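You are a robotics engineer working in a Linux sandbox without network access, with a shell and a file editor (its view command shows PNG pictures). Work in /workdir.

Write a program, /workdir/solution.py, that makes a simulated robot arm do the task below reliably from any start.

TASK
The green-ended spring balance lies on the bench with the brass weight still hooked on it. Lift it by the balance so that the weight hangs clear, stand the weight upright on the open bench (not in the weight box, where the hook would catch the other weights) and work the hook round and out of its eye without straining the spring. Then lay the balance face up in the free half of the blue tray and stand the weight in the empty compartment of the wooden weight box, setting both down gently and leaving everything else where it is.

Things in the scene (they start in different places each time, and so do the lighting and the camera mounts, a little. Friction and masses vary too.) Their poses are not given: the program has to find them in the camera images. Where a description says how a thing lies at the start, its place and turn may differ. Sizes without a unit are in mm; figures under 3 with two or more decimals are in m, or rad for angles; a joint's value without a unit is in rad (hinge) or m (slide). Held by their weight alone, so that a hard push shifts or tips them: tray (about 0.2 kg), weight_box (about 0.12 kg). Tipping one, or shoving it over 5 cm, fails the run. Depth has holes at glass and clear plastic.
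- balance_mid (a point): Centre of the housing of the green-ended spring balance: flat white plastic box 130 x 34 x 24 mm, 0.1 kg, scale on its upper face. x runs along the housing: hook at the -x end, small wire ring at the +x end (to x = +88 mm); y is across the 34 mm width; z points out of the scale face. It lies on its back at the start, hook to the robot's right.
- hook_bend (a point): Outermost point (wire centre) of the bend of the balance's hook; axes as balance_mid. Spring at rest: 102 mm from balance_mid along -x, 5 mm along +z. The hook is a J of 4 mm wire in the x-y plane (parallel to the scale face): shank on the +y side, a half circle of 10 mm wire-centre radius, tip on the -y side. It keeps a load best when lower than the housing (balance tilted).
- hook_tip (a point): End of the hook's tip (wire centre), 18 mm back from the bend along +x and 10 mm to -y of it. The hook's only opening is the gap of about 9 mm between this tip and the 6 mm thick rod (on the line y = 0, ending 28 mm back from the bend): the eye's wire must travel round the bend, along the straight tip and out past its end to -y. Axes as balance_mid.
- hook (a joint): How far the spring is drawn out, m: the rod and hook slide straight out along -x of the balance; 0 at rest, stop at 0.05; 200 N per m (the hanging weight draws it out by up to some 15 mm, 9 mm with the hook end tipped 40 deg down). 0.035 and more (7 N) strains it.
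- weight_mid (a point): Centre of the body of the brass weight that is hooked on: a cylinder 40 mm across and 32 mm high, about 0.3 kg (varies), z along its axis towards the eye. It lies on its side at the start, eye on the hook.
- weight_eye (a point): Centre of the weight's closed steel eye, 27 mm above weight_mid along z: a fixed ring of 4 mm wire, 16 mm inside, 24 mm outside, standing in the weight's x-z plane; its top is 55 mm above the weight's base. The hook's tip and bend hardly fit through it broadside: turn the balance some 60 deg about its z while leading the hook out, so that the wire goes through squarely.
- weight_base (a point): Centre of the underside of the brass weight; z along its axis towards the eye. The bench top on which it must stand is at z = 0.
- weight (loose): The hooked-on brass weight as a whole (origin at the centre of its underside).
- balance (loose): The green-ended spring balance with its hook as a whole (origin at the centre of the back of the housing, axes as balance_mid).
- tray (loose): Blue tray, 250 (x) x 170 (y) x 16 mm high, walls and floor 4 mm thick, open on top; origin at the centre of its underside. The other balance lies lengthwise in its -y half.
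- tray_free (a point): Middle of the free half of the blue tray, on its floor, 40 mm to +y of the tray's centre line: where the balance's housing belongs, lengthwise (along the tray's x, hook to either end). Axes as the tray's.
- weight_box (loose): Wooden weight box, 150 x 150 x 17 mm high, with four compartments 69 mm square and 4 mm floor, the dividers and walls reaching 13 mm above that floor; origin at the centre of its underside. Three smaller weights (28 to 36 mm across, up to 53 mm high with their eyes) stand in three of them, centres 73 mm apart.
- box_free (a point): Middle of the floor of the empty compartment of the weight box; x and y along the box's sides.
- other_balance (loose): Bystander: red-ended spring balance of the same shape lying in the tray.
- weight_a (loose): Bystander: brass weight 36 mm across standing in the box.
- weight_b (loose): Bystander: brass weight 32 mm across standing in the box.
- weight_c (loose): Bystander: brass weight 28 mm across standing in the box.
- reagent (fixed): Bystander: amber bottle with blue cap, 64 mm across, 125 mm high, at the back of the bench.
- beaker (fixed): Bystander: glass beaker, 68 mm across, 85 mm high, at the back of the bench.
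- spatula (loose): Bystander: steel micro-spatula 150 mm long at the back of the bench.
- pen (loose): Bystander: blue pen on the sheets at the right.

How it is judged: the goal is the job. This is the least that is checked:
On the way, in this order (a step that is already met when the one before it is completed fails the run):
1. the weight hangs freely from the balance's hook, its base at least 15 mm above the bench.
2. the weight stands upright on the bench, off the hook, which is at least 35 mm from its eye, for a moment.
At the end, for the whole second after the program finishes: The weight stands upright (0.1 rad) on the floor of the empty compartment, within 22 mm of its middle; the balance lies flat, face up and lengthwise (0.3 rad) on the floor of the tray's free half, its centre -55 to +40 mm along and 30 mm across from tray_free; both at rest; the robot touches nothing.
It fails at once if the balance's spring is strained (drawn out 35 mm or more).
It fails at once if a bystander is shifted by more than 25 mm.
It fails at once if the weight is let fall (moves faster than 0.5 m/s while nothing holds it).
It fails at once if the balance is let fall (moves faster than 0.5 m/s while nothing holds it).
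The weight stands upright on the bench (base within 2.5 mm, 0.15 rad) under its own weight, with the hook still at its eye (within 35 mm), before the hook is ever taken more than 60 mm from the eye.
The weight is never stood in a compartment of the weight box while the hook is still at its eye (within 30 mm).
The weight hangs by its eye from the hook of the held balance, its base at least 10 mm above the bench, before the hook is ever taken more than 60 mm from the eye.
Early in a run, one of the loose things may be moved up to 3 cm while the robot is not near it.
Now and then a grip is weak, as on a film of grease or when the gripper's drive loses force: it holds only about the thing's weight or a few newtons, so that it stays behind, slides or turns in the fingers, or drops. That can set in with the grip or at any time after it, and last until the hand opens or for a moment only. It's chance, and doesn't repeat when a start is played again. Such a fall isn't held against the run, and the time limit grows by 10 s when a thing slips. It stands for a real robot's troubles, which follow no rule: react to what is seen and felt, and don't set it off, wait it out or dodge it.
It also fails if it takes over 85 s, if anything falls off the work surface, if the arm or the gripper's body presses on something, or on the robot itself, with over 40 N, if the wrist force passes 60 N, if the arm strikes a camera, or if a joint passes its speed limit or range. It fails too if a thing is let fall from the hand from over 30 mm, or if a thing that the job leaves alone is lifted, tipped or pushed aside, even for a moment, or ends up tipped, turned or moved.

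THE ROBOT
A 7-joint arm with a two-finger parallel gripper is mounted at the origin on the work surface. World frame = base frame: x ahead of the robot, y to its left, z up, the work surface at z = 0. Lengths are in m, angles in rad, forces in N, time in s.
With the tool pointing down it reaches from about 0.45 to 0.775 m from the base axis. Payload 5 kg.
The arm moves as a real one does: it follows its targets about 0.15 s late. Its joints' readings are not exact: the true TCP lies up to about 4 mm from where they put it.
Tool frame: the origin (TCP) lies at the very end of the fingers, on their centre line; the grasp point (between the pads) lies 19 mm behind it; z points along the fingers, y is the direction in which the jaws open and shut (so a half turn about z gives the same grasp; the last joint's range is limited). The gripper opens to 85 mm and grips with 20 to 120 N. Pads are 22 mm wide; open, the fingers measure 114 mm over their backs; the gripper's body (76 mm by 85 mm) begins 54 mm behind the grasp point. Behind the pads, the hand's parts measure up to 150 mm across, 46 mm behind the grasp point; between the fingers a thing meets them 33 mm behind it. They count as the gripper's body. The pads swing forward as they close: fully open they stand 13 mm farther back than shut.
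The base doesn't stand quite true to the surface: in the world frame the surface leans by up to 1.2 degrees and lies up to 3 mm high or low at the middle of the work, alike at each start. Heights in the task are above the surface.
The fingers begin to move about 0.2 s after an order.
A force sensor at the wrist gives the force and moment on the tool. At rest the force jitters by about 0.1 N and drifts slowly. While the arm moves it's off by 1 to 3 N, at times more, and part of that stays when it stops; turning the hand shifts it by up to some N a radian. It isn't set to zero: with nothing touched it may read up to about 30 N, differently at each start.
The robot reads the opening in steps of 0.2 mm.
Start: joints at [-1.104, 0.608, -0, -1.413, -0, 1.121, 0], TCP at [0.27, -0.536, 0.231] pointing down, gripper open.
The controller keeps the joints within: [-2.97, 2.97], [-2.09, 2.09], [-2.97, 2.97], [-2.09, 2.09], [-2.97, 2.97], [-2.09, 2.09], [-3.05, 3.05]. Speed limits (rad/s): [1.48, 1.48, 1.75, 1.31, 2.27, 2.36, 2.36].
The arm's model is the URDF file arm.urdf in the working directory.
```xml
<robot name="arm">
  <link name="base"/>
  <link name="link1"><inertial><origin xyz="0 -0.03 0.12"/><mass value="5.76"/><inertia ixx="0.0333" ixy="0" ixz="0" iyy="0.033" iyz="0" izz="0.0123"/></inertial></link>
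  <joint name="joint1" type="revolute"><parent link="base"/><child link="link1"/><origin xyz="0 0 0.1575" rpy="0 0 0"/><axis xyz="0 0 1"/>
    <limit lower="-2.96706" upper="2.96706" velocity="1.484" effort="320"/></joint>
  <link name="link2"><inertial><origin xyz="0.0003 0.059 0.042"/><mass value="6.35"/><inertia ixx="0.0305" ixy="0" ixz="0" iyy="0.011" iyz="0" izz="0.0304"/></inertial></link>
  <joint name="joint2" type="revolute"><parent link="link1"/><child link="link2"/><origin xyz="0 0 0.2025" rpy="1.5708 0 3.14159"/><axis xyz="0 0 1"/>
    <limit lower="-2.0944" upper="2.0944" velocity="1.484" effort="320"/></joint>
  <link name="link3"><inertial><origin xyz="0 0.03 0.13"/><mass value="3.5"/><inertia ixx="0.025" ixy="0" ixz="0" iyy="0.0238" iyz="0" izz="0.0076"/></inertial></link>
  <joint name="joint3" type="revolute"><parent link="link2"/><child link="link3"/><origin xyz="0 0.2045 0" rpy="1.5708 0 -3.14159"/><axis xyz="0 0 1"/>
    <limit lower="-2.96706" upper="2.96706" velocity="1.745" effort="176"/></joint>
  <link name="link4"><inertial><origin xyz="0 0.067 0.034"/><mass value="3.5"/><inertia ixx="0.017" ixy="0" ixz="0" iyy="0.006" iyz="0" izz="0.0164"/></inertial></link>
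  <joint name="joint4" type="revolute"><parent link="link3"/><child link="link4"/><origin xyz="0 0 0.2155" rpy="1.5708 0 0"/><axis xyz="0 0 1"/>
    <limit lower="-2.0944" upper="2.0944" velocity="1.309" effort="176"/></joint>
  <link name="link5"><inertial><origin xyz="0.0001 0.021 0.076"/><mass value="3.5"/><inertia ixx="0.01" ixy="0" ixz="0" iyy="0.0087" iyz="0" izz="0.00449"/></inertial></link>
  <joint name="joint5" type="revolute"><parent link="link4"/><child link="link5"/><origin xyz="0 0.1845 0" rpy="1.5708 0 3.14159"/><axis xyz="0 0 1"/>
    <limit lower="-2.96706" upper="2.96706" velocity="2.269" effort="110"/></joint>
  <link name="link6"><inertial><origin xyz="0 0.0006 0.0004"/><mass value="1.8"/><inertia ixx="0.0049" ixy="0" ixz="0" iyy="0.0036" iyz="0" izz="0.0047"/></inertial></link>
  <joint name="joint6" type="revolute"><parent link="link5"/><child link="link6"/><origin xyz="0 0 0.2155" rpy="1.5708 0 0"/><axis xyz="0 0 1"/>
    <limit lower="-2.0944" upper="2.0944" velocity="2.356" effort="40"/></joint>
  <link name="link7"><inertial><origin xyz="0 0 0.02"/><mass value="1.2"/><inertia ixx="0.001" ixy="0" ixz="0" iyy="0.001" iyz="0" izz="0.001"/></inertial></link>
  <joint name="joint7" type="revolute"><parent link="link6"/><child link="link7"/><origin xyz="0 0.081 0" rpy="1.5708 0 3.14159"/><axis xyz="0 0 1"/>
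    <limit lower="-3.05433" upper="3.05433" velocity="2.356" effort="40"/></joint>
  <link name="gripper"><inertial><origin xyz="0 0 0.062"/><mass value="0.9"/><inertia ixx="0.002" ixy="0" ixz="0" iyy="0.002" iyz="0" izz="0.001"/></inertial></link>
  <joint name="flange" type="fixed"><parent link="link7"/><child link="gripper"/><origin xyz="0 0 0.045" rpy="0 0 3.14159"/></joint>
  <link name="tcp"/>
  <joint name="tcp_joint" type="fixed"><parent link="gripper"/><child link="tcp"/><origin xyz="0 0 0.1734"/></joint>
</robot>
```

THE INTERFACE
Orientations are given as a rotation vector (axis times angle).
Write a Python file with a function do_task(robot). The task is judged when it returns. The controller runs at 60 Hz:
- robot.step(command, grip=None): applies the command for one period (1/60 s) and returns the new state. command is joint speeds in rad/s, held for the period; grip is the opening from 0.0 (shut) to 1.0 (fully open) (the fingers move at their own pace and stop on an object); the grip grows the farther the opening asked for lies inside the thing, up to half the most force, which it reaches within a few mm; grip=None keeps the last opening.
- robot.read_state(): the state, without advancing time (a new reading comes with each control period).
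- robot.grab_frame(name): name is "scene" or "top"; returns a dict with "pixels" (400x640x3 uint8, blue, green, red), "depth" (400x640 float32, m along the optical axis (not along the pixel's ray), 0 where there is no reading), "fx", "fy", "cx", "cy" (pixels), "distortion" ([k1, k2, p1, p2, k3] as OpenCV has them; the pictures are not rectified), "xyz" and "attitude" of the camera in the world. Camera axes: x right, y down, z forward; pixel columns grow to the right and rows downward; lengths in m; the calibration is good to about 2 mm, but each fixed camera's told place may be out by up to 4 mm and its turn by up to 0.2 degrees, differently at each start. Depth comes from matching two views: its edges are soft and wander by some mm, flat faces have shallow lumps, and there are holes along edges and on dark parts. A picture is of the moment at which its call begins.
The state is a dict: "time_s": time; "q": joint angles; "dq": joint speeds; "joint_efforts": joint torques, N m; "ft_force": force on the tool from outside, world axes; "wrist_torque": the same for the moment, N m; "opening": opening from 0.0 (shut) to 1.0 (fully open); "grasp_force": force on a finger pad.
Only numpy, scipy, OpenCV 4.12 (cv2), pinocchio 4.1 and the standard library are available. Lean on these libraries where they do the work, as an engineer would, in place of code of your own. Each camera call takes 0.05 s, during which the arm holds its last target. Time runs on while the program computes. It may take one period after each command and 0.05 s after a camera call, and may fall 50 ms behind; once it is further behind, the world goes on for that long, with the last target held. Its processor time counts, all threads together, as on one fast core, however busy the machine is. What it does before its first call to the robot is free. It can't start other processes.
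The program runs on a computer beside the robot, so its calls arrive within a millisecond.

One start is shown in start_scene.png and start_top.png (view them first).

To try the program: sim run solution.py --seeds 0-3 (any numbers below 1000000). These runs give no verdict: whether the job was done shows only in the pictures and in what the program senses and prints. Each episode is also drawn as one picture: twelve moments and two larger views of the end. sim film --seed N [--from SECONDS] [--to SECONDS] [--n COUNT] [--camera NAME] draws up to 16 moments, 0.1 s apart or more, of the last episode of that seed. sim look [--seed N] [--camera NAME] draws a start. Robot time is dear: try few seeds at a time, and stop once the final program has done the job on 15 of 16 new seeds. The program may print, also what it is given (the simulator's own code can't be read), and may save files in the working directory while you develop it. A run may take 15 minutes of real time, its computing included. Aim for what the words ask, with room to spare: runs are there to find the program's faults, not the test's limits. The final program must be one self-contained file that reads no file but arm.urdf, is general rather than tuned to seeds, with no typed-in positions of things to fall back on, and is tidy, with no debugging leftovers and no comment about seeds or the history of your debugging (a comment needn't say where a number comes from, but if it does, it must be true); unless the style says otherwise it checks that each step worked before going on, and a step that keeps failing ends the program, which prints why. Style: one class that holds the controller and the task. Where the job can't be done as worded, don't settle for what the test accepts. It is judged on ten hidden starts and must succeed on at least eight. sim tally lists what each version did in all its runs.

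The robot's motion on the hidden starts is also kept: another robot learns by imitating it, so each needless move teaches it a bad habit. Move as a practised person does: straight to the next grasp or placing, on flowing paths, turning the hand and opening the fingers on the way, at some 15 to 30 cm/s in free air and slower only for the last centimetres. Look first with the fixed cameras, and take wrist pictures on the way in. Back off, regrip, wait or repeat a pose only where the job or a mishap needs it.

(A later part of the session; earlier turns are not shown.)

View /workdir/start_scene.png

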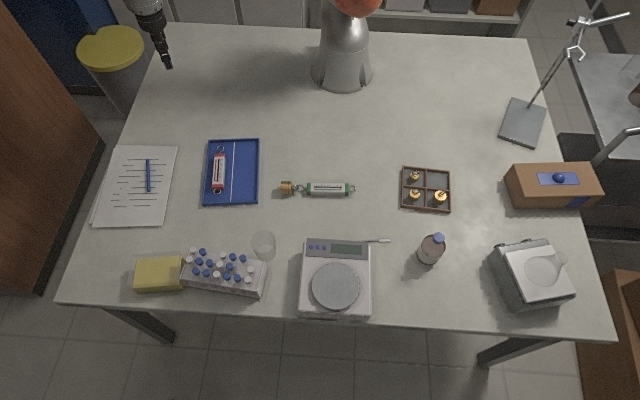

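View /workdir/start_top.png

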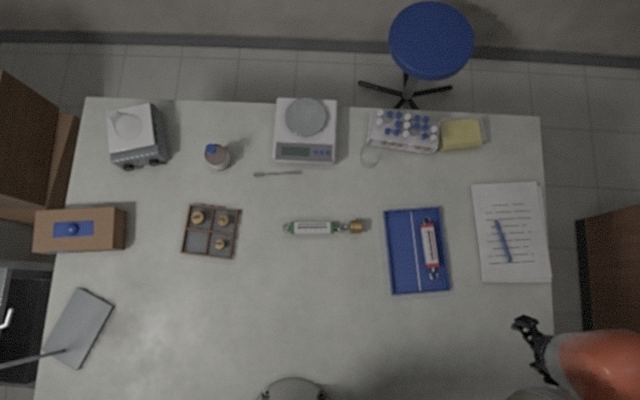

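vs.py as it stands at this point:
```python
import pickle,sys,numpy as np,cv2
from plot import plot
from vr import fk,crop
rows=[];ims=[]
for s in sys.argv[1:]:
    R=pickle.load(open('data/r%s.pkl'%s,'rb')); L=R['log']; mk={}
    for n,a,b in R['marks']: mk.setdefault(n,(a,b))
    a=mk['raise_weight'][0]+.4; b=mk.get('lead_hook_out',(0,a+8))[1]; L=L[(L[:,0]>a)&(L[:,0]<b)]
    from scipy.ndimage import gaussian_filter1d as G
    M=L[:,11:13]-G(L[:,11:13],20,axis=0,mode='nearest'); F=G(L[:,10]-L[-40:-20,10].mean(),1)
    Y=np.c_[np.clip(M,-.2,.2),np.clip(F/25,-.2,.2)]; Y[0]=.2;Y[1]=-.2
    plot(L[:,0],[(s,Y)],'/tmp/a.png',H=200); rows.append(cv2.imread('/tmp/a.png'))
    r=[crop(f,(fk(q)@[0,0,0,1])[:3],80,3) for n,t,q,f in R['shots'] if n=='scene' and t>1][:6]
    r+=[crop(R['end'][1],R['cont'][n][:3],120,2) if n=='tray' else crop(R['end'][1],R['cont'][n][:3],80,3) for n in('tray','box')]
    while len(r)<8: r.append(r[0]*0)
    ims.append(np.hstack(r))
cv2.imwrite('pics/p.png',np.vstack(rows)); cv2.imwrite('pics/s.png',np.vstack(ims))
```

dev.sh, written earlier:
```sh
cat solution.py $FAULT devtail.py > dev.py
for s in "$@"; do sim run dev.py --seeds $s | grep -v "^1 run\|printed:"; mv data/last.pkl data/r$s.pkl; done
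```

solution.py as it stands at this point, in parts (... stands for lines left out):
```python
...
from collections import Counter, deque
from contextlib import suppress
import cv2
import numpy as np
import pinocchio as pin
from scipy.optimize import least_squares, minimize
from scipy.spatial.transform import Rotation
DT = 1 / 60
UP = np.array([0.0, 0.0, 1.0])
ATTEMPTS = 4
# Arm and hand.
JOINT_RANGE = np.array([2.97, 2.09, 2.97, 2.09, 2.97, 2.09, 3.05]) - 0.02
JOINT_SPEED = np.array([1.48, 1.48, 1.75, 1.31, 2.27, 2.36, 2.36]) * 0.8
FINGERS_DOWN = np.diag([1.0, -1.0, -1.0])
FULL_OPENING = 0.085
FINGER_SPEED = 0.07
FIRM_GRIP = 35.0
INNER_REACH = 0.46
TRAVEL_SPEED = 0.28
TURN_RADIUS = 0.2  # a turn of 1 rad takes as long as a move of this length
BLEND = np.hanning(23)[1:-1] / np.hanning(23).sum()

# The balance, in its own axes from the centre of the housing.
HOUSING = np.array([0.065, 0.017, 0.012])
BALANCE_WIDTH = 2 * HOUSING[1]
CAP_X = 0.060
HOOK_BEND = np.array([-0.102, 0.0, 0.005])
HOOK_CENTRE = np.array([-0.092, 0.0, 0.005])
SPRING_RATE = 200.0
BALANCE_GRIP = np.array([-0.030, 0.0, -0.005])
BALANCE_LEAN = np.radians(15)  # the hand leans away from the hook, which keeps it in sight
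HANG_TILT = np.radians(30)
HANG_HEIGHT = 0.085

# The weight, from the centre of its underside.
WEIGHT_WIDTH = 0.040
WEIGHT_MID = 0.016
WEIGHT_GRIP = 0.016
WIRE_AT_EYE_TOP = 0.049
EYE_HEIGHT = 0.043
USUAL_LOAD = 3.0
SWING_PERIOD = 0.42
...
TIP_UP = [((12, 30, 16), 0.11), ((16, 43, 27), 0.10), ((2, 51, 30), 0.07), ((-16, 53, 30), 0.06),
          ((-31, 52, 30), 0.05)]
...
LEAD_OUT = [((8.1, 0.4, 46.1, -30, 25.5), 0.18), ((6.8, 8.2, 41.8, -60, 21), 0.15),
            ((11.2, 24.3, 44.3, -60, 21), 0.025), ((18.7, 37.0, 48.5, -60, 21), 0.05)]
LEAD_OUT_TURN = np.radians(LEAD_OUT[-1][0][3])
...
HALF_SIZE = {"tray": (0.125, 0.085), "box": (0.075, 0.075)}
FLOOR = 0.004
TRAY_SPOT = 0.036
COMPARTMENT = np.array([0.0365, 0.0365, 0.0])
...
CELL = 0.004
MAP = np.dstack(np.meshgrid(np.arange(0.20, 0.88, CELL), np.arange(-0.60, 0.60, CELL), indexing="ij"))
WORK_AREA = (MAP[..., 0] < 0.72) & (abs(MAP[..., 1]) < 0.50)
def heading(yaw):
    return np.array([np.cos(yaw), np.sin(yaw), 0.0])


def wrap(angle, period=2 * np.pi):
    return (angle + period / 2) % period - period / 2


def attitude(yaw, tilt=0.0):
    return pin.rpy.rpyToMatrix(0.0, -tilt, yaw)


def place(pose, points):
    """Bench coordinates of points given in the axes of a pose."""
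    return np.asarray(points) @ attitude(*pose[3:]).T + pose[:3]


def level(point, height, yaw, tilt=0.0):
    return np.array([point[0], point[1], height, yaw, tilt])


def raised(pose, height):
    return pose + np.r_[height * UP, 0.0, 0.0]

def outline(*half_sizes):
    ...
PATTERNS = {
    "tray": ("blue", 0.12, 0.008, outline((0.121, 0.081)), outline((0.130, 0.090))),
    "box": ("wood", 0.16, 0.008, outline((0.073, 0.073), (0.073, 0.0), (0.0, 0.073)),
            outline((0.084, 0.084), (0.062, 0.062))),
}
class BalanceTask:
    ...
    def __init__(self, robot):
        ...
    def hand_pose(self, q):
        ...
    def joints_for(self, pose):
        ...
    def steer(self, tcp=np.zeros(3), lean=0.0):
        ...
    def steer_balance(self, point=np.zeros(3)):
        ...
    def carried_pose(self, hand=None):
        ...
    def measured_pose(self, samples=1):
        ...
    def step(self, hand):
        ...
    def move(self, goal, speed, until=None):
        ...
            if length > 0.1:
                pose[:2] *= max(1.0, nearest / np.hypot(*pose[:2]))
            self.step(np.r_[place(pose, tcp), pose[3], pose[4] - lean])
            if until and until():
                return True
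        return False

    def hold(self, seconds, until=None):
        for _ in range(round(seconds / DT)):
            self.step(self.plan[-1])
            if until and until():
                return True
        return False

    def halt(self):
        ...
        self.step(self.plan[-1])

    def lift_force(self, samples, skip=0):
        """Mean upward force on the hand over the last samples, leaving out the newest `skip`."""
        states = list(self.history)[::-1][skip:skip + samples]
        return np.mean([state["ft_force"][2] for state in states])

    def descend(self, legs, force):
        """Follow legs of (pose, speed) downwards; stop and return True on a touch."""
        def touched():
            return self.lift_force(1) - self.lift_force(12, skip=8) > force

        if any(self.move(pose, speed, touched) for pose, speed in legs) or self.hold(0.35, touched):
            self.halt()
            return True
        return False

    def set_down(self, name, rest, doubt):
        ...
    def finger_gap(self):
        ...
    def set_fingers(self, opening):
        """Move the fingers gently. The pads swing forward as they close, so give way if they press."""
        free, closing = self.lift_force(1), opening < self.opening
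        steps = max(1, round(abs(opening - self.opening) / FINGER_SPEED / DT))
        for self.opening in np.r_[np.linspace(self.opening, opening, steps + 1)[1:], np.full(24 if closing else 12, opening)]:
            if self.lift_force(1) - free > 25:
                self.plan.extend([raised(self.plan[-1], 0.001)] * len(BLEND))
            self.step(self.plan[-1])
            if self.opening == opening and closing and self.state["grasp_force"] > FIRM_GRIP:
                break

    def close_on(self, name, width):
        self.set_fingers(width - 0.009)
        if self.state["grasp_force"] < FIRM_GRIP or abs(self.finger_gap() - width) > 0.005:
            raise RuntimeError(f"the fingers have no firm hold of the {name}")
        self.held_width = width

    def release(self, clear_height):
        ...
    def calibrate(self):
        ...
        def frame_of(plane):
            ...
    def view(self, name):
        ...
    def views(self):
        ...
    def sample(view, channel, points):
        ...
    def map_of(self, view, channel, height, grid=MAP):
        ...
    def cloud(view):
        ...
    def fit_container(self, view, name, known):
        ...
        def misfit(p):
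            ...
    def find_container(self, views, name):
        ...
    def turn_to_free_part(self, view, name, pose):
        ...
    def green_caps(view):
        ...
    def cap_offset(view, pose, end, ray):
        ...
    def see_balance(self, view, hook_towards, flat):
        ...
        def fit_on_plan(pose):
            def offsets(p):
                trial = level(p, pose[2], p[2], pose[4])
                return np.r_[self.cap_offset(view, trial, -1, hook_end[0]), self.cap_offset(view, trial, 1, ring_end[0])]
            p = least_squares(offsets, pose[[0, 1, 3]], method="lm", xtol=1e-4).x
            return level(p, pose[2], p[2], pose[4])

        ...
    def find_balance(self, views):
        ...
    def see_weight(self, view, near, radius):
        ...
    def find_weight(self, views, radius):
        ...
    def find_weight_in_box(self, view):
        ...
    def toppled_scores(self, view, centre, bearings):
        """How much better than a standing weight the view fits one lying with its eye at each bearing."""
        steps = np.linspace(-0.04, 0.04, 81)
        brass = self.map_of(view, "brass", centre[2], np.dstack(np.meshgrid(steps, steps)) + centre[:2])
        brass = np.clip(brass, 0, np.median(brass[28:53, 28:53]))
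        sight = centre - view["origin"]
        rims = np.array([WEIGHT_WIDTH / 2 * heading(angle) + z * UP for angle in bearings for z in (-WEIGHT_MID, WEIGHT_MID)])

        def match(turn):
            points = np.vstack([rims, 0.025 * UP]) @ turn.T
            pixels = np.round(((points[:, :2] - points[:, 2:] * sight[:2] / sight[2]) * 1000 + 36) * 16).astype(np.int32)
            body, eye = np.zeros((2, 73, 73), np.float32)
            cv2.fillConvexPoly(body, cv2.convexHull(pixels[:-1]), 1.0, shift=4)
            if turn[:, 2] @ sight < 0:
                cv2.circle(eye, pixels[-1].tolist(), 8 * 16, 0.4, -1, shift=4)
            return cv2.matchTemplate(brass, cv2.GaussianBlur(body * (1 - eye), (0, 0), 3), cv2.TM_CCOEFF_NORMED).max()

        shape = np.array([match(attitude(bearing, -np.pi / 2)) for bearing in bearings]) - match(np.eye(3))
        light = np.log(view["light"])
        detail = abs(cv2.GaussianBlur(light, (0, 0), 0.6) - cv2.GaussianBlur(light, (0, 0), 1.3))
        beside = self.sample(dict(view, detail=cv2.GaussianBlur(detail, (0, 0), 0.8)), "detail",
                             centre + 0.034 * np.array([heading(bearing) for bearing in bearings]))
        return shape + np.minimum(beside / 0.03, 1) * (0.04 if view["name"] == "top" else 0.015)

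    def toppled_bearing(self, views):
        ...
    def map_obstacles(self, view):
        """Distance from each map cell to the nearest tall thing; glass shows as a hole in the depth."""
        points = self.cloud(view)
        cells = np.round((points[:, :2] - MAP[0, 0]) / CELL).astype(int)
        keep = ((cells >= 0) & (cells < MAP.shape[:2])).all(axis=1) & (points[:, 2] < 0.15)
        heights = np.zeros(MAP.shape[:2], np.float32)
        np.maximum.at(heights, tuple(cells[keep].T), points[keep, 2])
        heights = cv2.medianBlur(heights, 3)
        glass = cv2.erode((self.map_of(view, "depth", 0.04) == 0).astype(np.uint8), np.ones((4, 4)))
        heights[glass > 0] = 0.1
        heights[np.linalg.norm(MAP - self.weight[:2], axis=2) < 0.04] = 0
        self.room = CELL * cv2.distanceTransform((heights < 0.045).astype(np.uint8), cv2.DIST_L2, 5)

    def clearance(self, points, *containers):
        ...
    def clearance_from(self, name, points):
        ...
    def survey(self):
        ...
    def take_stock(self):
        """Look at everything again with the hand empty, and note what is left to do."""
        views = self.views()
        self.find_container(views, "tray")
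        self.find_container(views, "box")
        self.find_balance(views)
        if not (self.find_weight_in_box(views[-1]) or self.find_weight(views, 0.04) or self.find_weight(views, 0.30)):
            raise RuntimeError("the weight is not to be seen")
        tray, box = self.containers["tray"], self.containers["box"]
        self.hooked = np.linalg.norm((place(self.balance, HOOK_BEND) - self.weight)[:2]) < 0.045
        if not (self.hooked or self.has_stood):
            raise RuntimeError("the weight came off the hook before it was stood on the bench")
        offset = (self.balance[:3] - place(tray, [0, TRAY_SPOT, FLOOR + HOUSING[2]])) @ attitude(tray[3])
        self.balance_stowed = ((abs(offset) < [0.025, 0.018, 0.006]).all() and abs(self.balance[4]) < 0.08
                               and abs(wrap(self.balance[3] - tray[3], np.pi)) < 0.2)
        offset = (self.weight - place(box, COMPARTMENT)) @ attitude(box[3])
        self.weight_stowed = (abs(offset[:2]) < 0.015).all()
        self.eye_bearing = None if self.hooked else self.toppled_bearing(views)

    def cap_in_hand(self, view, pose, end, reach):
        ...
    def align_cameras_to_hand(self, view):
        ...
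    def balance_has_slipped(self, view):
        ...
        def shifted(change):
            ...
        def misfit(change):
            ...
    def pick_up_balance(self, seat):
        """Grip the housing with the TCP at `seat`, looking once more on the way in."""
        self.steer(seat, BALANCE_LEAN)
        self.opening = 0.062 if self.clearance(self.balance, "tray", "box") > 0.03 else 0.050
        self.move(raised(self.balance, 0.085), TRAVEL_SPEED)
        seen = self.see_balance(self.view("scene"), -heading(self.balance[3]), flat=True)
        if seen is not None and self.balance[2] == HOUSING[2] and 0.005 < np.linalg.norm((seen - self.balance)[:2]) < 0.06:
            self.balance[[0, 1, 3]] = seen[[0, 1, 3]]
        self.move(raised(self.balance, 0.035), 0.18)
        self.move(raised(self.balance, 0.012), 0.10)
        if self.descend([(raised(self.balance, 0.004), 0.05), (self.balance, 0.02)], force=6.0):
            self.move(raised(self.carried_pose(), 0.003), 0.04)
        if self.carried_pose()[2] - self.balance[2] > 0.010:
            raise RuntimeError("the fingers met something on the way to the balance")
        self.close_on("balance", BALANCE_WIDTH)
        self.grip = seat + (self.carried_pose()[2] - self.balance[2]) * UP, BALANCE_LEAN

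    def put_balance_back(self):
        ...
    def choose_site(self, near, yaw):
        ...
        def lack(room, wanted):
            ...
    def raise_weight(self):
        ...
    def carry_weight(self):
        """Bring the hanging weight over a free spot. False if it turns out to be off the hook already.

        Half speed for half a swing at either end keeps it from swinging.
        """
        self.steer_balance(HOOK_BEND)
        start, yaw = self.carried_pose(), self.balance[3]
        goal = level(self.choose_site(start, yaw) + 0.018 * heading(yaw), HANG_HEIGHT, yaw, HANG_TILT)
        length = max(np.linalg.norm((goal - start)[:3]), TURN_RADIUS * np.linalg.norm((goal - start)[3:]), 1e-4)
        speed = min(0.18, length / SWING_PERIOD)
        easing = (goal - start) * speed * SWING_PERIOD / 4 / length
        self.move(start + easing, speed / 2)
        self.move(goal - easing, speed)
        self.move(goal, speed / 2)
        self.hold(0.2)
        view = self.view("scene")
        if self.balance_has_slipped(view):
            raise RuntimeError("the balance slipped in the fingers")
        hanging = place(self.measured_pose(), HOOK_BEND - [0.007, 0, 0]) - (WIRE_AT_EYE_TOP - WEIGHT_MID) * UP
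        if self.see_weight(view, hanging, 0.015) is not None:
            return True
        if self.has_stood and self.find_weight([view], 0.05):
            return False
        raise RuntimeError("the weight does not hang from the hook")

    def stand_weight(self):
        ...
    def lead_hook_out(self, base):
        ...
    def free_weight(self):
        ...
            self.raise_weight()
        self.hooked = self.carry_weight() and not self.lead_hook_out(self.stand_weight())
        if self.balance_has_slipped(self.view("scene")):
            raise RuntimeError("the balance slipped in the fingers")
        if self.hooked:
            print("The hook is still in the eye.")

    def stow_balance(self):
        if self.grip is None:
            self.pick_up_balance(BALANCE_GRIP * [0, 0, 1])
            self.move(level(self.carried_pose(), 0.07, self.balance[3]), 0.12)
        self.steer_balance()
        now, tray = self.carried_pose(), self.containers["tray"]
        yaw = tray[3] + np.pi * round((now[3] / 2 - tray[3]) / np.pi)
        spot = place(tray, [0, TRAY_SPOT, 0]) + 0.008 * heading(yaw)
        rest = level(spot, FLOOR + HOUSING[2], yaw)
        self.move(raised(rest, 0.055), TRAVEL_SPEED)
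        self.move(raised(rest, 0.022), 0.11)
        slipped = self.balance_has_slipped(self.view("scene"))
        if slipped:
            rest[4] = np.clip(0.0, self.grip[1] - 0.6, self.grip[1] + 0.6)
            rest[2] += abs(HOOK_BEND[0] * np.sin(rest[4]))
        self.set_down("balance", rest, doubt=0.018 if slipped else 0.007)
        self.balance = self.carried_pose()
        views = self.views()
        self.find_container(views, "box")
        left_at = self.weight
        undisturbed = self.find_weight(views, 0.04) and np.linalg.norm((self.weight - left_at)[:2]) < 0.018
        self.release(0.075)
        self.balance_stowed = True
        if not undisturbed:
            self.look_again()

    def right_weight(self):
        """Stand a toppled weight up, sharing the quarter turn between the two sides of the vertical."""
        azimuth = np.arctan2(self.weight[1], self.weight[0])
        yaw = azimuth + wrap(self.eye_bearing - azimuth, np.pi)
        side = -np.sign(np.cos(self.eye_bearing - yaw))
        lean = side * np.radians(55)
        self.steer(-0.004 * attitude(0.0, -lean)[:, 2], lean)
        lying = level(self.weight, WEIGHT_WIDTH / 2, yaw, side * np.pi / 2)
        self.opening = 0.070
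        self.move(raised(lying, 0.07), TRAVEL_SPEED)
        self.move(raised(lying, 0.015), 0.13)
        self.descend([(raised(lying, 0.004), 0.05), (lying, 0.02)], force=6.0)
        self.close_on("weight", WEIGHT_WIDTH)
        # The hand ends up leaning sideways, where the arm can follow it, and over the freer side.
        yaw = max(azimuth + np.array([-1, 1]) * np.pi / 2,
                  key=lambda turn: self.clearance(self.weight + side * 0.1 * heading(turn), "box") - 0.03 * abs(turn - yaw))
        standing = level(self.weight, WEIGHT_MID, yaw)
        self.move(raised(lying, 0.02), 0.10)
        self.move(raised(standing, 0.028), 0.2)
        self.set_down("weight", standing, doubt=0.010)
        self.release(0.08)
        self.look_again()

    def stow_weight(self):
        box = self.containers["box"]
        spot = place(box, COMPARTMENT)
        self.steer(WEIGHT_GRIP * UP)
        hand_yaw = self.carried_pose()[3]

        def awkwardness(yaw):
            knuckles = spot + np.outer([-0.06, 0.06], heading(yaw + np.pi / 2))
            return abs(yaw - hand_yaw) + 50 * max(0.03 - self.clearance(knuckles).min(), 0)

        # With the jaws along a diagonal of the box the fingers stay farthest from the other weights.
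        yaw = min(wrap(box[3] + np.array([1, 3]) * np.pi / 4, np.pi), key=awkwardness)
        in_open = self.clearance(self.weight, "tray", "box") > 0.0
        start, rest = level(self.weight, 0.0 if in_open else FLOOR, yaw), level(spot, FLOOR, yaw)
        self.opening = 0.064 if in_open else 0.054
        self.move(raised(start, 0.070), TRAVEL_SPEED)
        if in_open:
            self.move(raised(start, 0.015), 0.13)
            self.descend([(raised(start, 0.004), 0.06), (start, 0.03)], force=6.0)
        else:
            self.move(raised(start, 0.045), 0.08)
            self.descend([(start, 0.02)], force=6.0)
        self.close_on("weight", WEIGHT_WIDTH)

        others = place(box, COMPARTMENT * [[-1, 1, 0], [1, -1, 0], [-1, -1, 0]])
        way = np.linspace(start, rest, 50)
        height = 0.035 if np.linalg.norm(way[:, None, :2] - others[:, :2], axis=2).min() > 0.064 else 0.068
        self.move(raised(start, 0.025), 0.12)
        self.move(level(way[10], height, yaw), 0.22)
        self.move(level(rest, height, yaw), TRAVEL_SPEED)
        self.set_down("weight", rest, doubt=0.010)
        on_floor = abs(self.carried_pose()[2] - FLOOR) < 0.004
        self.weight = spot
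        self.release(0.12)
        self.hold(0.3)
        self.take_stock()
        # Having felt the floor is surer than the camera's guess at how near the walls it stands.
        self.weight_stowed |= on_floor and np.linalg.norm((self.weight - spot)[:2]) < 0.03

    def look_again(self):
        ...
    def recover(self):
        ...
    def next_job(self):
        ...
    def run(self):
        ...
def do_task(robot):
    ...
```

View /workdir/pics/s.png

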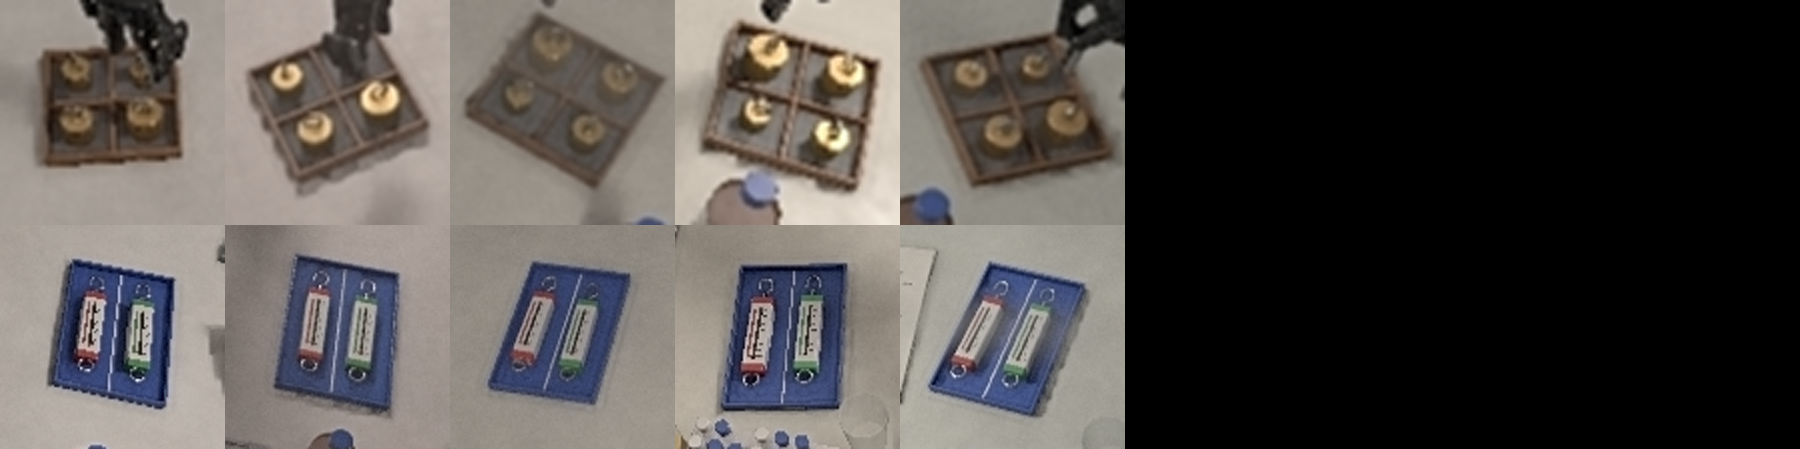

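```bash
cd /workdir; python3 - <<'E'
exec(open('ed.py').read())
rep('''    def hold(self, seconds''','''    def transfer(self, goal, extremes):
        """Travel to a pose, bowing towards the base if the load's extremes would pass near a tall thing."""
        def room(poses):
            return self.clearance(np.vstack([place(pose, extremes) for pose in poses])).min()

        start = self.carried_pose()
        wanted = min(0.03, room([start, goal]) - CELL)
        for bow in np.arange(0.0, 0.07, 0.015):
            via = start + 0.7 * (goal - start) - [bow, 0, 0, 0, 0]
            if room([*np.linspace(start, via, 16), *np.linspace(via, goal, 8)]) >= wanted:
                break
        self.move(via, TRAVEL_SPEED)
        self.move(goal, TRAVEL_SPEED)

    def hold(self, seconds''')
rep('''        self.move(raised(rest, 0.055), TRAVEL_SPEED)
''','''        self.transfer(raised(rest, 0.055), np.vstack([KNUCKLES, RING_END]))
''')
rep('''        self.move(level(rest, height, yaw), TRAVEL_SPEED)
''','''        self.transfer(level(rest, height, yaw), KNUCKLES)
''')
rep('''            knuckles = spot + np.outer([-0.06, 0.06], heading(yaw + np.pi / 2))
            return abs(yaw - hand_yaw) + 50 * max(0.03 - self.clearance(knuckles).min(), 0)''','''            room = self.clearance(place(level(spot, 0.0, yaw), KNUCKLES)).min()
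            return abs(yaw - hand_yaw) + 50 * max(0.03 - room, 0)''')
rep('INNER_REACH = 0.46\n','KNUCKLES = np.array([[0.0, -0.06, 0.0], [0.0, 0.06, 0.0]])\nINNER_REACH = 0.46\n')
rep('HOOK_BEND = np','RING_END = np.array([0.088, 0.0, 0.0])\nHOOK_BEND = np')
rep('''        glass = cv2.erode((self.map_of(view, "depth", 0.04) == 0).astype(np.uint8), np.ones((4, 4)))
        heights[glass > 0] = 0.1
''','''        holes = (self.map_of(view, "depth", 0.04) == 0).astype(np.uint8)
        heights[cv2.morphologyEx(holes, cv2.MORPH_OPEN, np.ones((3, 3))) > 0] = 0.1
        heights[self.clearance_from("box", MAP) == 0] = 0
''')
rep('''        if self.see_weight(view, hanging, 0.015) is not None:
            return True
        if self.has_stood and self.find_weight([view], 0.05):
            return False
        raise RuntimeError("the weight does not hang from the hook")
''','''        # If the hand hides the weight altogether, the force as it lands will tell.
        left_behind = self.see_weight(view, hanging, 0.015) is None and self.find_weight([view], 0.05)
        if left_behind and not self.has_stood:
            raise RuntimeError("the weight does not hang from the hook")
        return not left_behind
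''')
rep('''        self.hooked = np.linalg''','''        if self.clearance_from("tray", self.balance) == 0:
            self.balance[2] = max(self.balance[2], FLOOR + HOUSING[2])
        self.hooked = np.linalg''')
rep('[0.025, 0.018, 0.006]).all() and abs(self.balance[4]) < 0.08','[0.03, 0.02, 0.005]).all() and abs(self.balance[4]) < 0.11')
rep('level(self.carried_pose(), 0.07, self.balance[3])','level(self.carried_pose(), 0.085, self.balance[3])')
rep('def descend(self, legs, force):','def descend(self, legs, force, settle=0.35):')
rep('self.hold(0.35, touched)','self.hold(settle, touched)')
rep('(self.balance, 0.02)], force=6.0)','(self.balance, 0.02)], force=6.0, settle=0.2)')
rep('(start, 0.03)], force=6.0)','(start, 0.03)], force=6.0, settle=0.2)')
between('''        free, closing =''','''    def close_on''','''        start, free = self.opening, self.lift_force(1)
        closing = opening < start
        steps = max(1, round(abs(opening - start) / FINGER_SPEED / DT))
        for count in range(1, steps + (24 if closing else 12)):
            self.opening = np.interp(count, [0, steps], [start, opening])
            if self.lift_force(1) - free > 25:
                self.plan.extend([raised(self.plan[-1], 0.001)] * len(BLEND))
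            self.step(self.plan[-1])
            if closing and count >= steps and self.state["grasp_force"] > FIRM_GRIP:
                break

''')
rep('''                return np.r_[self.cap_offset(view, trial, -1, hook_end[0]), self.cap_offset(view, trial, 1, ring_end[0])]
''','''                return np.r_[self.cap_offset(view, trial, -1, hook_end[0]),
                             self.cap_offset(view, trial, 1, ring_end[0])]

''')
rep('''np.array([WEIGHT_WIDTH / 2 * heading(angle) + z * UP for angle in bearings for z in (-WEIGHT_MID, WEIGHT_MID)])''','''np.array([WEIGHT_WIDTH / 2 * heading(angle) + end * WEIGHT_MID * UP
                         for angle in bearings for end in (-1, 1)])''')
rep('''            pixels = np.round(((points[:, :2] - points[:, 2:] * sight[:2] / sight[2]) * 1000 + 36) * 16).astype(np.int32)
''','''            shadow = points[:, :2] - points[:, 2:] * sight[:2] / sight[2]
            pixels = np.round((shadow * 1000 + 36) * 16).astype(np.int32)  # 1 mm pixels, in sixteenths
''')
rep('''        if seen is not None and self.balance[2] == HOUSING[2] and 0.005 < np.linalg.norm((seen - self.balance)[:2]) < 0.06:
            self.balance[[0, 1, 3]] = seen[[0, 1, 3]]
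''','''        if seen is not None and self.balance[2] == HOUSING[2]:
            moved = np.linalg.norm(place(seen, HOOK_BEND) - place(self.balance, HOOK_BEND))
            if 0.006 < moved < 0.08:
                self.balance = seen
''')
rep('''        yaw = max(azimuth + np.array([-1, 1]) * np.pi / 2,
                  key=lambda turn: self.clearance(self.weight + side * 0.1 * heading(turn), "box") - 0.03 * abs(turn - yaw))
        standing = level(self.weight, WEIGHT_MID, yaw)
''','''        turns = azimuth + np.array([-1, 1]) * np.pi / 2
        room = [self.clearance(self.weight + side * 0.1 * heading(turn), "box") for turn in turns]
        standing = level(self.weight, WEIGHT_MID, turns[np.argmax(room - 0.03 * abs(turns - yaw))])
''')
rep('''def level(point, height, yaw, tilt=0.0):
''','''def pose_at(point, height, yaw, tilt=0.0):
    """The pose at a given height over a point."""
''')
import re
s=re.sub(r'\blevel\(','pose_at(',s)
rep('''def attitude(yaw, tilt=0.0):
''','''def attitude(yaw, tilt=0.0):
''')
rep('''  # the hand leans away from the hook, which keeps it in sight''','''  # the hand leans away from the hook, so as not to hide it''')
rep('''    def stow_balance(self):
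''','''    def stow_balance(self):
        """Lay the balance in the free half of the tray, and see that the weight has stayed put."""
''')
rep('''    def stow_weight(self):
''','''    def stow_weight(self):
        """Stand the weight in the free compartment, then check the whole result."""
''')
save()
E
sed -i 's/\blevel(/pose_at(/g' fault.py; awk 'length>120{print NR": "$0}' solution.py
python3 - <<'E'
s=open('devtail.py').read()
s+='''
def _fc(s,v,n):
    k=s.containers.get(n); BalanceTask.find_container(s,v,n)
    if k is not None and np.linalg.norm((k-s.containers[n])[:2])>.007: print('  MOVED',n,s.state['time_s'],(s.containers[n]-k)*_S)
Dev.find_container=_fc
'''
open('devtail.py','w').write(s)
E
bash dev.sh 20 21 22 23 24 25 | grep -v toppled; python3 vs.py 20 21 22 23 24 25
```

View /workdir/pics/s.png

```text
seed 20: ran (23.42 s, 0.21 s of it while the program computed)
  peaks (forces smoothed over 0.04 s; joint_speed as a share of its limit): {'wrist_N': 17.66, 'joint_speed': 0.69}
      0.0-0.0 survey (([428.8, -26.6,  12. , 105.8,   0. ]), [([ 465.2, -358.5,    0. ,    0.5,    0. ]), ([548.4, 232.1,   0. , 177.8,   0. ])])
      3.1-3.7 descend (False, ([428.8, -26.6,  12. , 105.8,   0. ]))
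          cap -1 ([-0.7, -1.3, -1.0], -2.1)
          cap 1 ([2.0, 0.5, -0.2], -1.0)
          cap 1 ([1.5, 0.8, 0.2], -1.0)
      7.4-9.8 stand_weight [ 464.5 -162.1   -1.   105.8    0. ]
      9.8-12.7 lead_hook_out True
          cap 1 ([1.9, 2.9, -0.3], 3.2)
          cap 1 ([0.8, 1.1, -0.8], 0.4)
      13.9-15.1 descend (True, ([ 474. , -321.6,   16.4,    1. ,   -0. ]))
      16.9-17.4 descend (False, ([ 465.6, -160.4,    0. ,   41.6,    0. ]))
      19.7-20.8 descend (True, ([513.8, 197.8,   6.3,  41.6,  -0. ]))
      22.0-22.0 take_stock (([ 477.6, -325.1,   16. ,    2.1,    0.9]), ([516.1, 193.2,  20. ]), ([ 3.7, -7.4, 20. ]))
    Done: the balance lies in the tray and the weight stands in the box.
seed 20 drawn, picture: /workdir/pics/film_43_20.png
seed 21: ran (24.55 s, 0.3 s of it while the program computed)
  peaks (forces smoothed over 0.04 s; joint_speed as a share of its limit): {'wrist_N': 16.87, 'joint_speed': 0.5}
      0.0-0.0 survey (([642. , 111.4,  12. ,  80.9,   0. ]), [([436.9, 231.1,   0. ,  -9.3,   0. ]), ([ 568.3, -356.6,    0. ,   20.5,    0. ])])
      3.8-4.3 descend (False, ([642. , 111.4,  12. ,  80.9,   0. ]))
          cap -1 ([-0.4, 1.2, 0.6], 4.3)
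          cap 1 ([-0.1, -0.1, -0.1], -1.1)
          cap 1 ([-1.0, 0.4, 0.9], -0.2)
      8.1-10.4 stand_weight [528.  -31.5   0.6  80.9   0. ]
      10.4-13.3 lead_hook_out True
          cap 1 ([-0.1, -0.7, -0.2], -0.8)
          cap 1 ([0.6, 0.6, -0.3], -1.1)
      14.6-15.8 descend (True, ([450.9, 265.5,  16.4,  -9.2,  -0. ]))
      18.2-18.8 descend (False, ([529.5, -28.6,   0. , -25.2,   0. ]))
      20.7-21.9 descend (True, ([ 588.7, -309.5,    6.2,  -25.2,   -0. ]))
      23.1-23.1 take_stock (([450.5, 267. ,  16.1,  -8.8,  -0.9]), ([ 588.2, -305.8,   20. ]), ([ 0.4,  2.4, 20. ]))
    Done: the balance lies in the tray and the weight stands in the box.
seed 21 drawn, picture: /workdir/pics/film_44_21.png
seed 22: ran (26.06 s, 0.29 s of it while the program computed)
  peaks (forces smoothed over 0.04 s; joint_speed as a share of its limit): {'wrist_N': 13.17, 'joint_speed': 0.79}
      0.0-0.0 survey (([615.6, 167.7,  12. , 124.4,   0. ]), [([ 612.6, -366.8,    0. ,    3.5,    0. ]), ([487.5, 345.2,   0. , 151.6,   0. ])])
      3.9-4.5 descend (False, ([615.6, 167.7,  12. , 124.4,   0. ]))
          cap -1 ([-0.4, -3.6, -1.5], -1.9)
          cap 1 ([1.3, 1.9, 0.8], -2.1)
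          cap 1 ([0.2, 1.4, 0.6], -3.4)
      8.3-10.5 stand_weight [607.3  56.9   0.9 124.4   0. ]
      10.5-13.4 lead_hook_out True
          cap 1 ([1.9, 2.2, 0.6], -0.1)
          cap 1 ([1.9, -2.1, -0.6], -2.5)
      15.4-16.5 descend (True, ([ 621.7, -327.6,   17.2,    3.7,   -0. ]))
      19.1-19.6 descend (False, ([607.2,  58. ,   0. ,  16.4,   0. ]))
      22.1-23.4 descend (True, ([440.3, 333.3,   4.9,  16.4,  -0. ]))
      24.6-24.6 take_stock (([ 620.3, -326.9,   16. ,    3.4,   -0.8]), ([442.9, 330.7,  20. ]), ([ 3.2, -1.1, 20. ]))
    Done: the balance lies in the tray and the weight stands in the box.
seed 22 drawn, picture: /workdir/pics/film_45_22.png
seed 23: ran (24.8 s, 0.32 s of it while the program computed)
  peaks (forces smoothed over 0.04 s; joint_speed as a share of its limit): {'wrist_N': 19.6, 'joint_speed': 0.77}
      0.0-0.0 survey (([452. , 182.2,  12. , 112.6,   0. ]), [([460.9, 400.9,   0. ,  -9. ,   0. ]), ([ 505.8, -382.6,    0. ,   39.8,    0. ])])
      3.8-4.3 descend (False, ([452. , 182.2,  12. , 112.6,   0. ]))
          cap -1 ([-0.4, -2.5, -1.6], -3.4)
          cap 1 ([2.3, 1.4, 0.8], -2.9)
      MOVED tray 10.0417 [-12.2   2.4   0.   -0.    0. ]
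          cap 1 ([1.9, 1.6, 0.8], -4.6)
      8.1-10.2 stand_weight [503.5  57.1   1.  112.6   0. ]
      10.2-13.1 lead_hook_out True
          cap 1 ([3.5, 3.9, 0.6], 1.4)
          cap 1 ([-0.6, 2.0, 1.2], -0.4)
      14.6-15.7 descend (True, ([468.1, 438.1,  17.4,  -9.1,  -0. ]))
      18.3-18.8 descend (False, ([503.2,  56.6,   0. ,  -4.9,   0. ]))
      21.2-22.1 descend (True, ([ 513.2, -331.9,    8.9,   -4.9,   -0. ]))
      MOVED tray 23.325 [ 9.4 -2.   0.   0.   0. ]
      23.3-23.3 take_stock (([468.9, 438.5,  16. , -11.7,   0.3]), ([ 516.3, -329.8,   20. ]), ([ 1.4,  1.1, 20. ]))
    Done: the balance lies in the tray and the weight stands in the box.
seed 23 drawn, picture: /workdir/pics/film_46_23.png
seed 24: ran (25.06 s, 0.29 s of it while the program computed)
  peaks (forces smoothed over 0.04 s; joint_speed as a share of its limit): {'wrist_N': 17.85, 'joint_speed': 0.68}
      0.0-0.0 survey (([425.4, 106.9,  12. , 121.2,   0. ]), [([ 477.5, -394.9,    0. ,    0.3,    0. ]), ([573.8, 278.4,   0. ,  15.4,   0. ])])
      3.5-4.0 descend (False, ([425.4, 106.9,  12. , 121.2,   0. ]))
          cap -1 ([-0.2, -3.5, -2.1], -1.3)
      MOVED tray 4.675 [9.  2.1 0.  0.2 0. ]
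          cap 1 ([5.6, 1.8, 1.1], -3.5)
          cap 1 ([5.0, 2.0, 1.1], -1.7)
      7.8-9.8 stand_weight [493.   -3.1   3.6 121.2   0. ]
      9.8-12.6 lead_hook_out True
          cap 1 ([4.6, 1.9, -1.5], -2.0)
          cap 1 ([4.7, -2.1, -2.7], -6.2)
      14.5-15.6 descend (True, ([ 489.5, -356.7,   17.1,    0.3,   -0. ]))
      18.1-18.6 descend (False, ([494.1,  -5.4,   0. , -29.5,   0. ]))
      21.2-22.4 descend (True, ([602.9, 325.5,   5.9, -29.5,  -0. ]))
      23.6-23.6 take_stock (([ 483.5, -355.2,   16.1,   -0.8,    0.1]), ([609.3, 326.3,  20. ]), ([ 6.6,  0.4, 20. ]))
    Done: the balance lies in the tray and the weight stands in the box.
seed 24 drawn, picture: /workdir/pics/film_47_24.png
seed 25: ran (26.05 s, 0.28 s of it while the program computed)
  peaks (forces smoothed over 0.04 s; joint_speed as a share of its limit): {'wrist_N': 14.42, 'joint_speed': 0.54}
      0.0-0.0 survey (([520.1, -22.8,  12. ,  92.2,   0. ]), [([482.2, 410.2,   0. ,  -2.9,   0. ]), ([ 445.1, -314.1,    0. ,  141.6,    0. ])])
      3.2-3.7 descend (False, ([520.1, -22.8,  12. ,  92.2,   0. ]))
          cap -1 ([-0.7, -4.1, -2.6], -2.5)
      MOVED tray 4.3583 [7.2 1.2 0.  0.  0. ]
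          cap 1 ([4.7, 2.5, -0.4], 2.9)
          cap 1 ([3.3, 2.4, 0.1], 2.1)
      7.5-9.7 stand_weight [ 527.9 -152.3    0.1   92.2    0. ]
      9.7-12.6 lead_hook_out True
          cap 1 ([1.7, 5.3, -0.1], -2.9)
          cap 1 ([-3.0, 4.7, 4.0], 0.9)
      14.9-16.0 descend (True, ([499.3, 446.6,  16.8,  -2.9,  -0. ]))
      19.5-20.0 descend (False, ([ 528.4, -151.7,    0. ,    6.7,    0. ]))
      22.0-23.4 descend (True, ([ 400.1, -319.7,    4.7,    6.7,   -0. ]))
      24.6-24.6 take_stock (([504.3, 442.8,  16. ,  -5.1,   0.2]), ([ 401.6, -318.2,   20. ]), ([ 2.8,  0.7, 20. ]))
    Done: the balance lies in the tray and the weight stands in the box.
seed 25 drawn, picture: /workdir/pics/film_48_25.png
```

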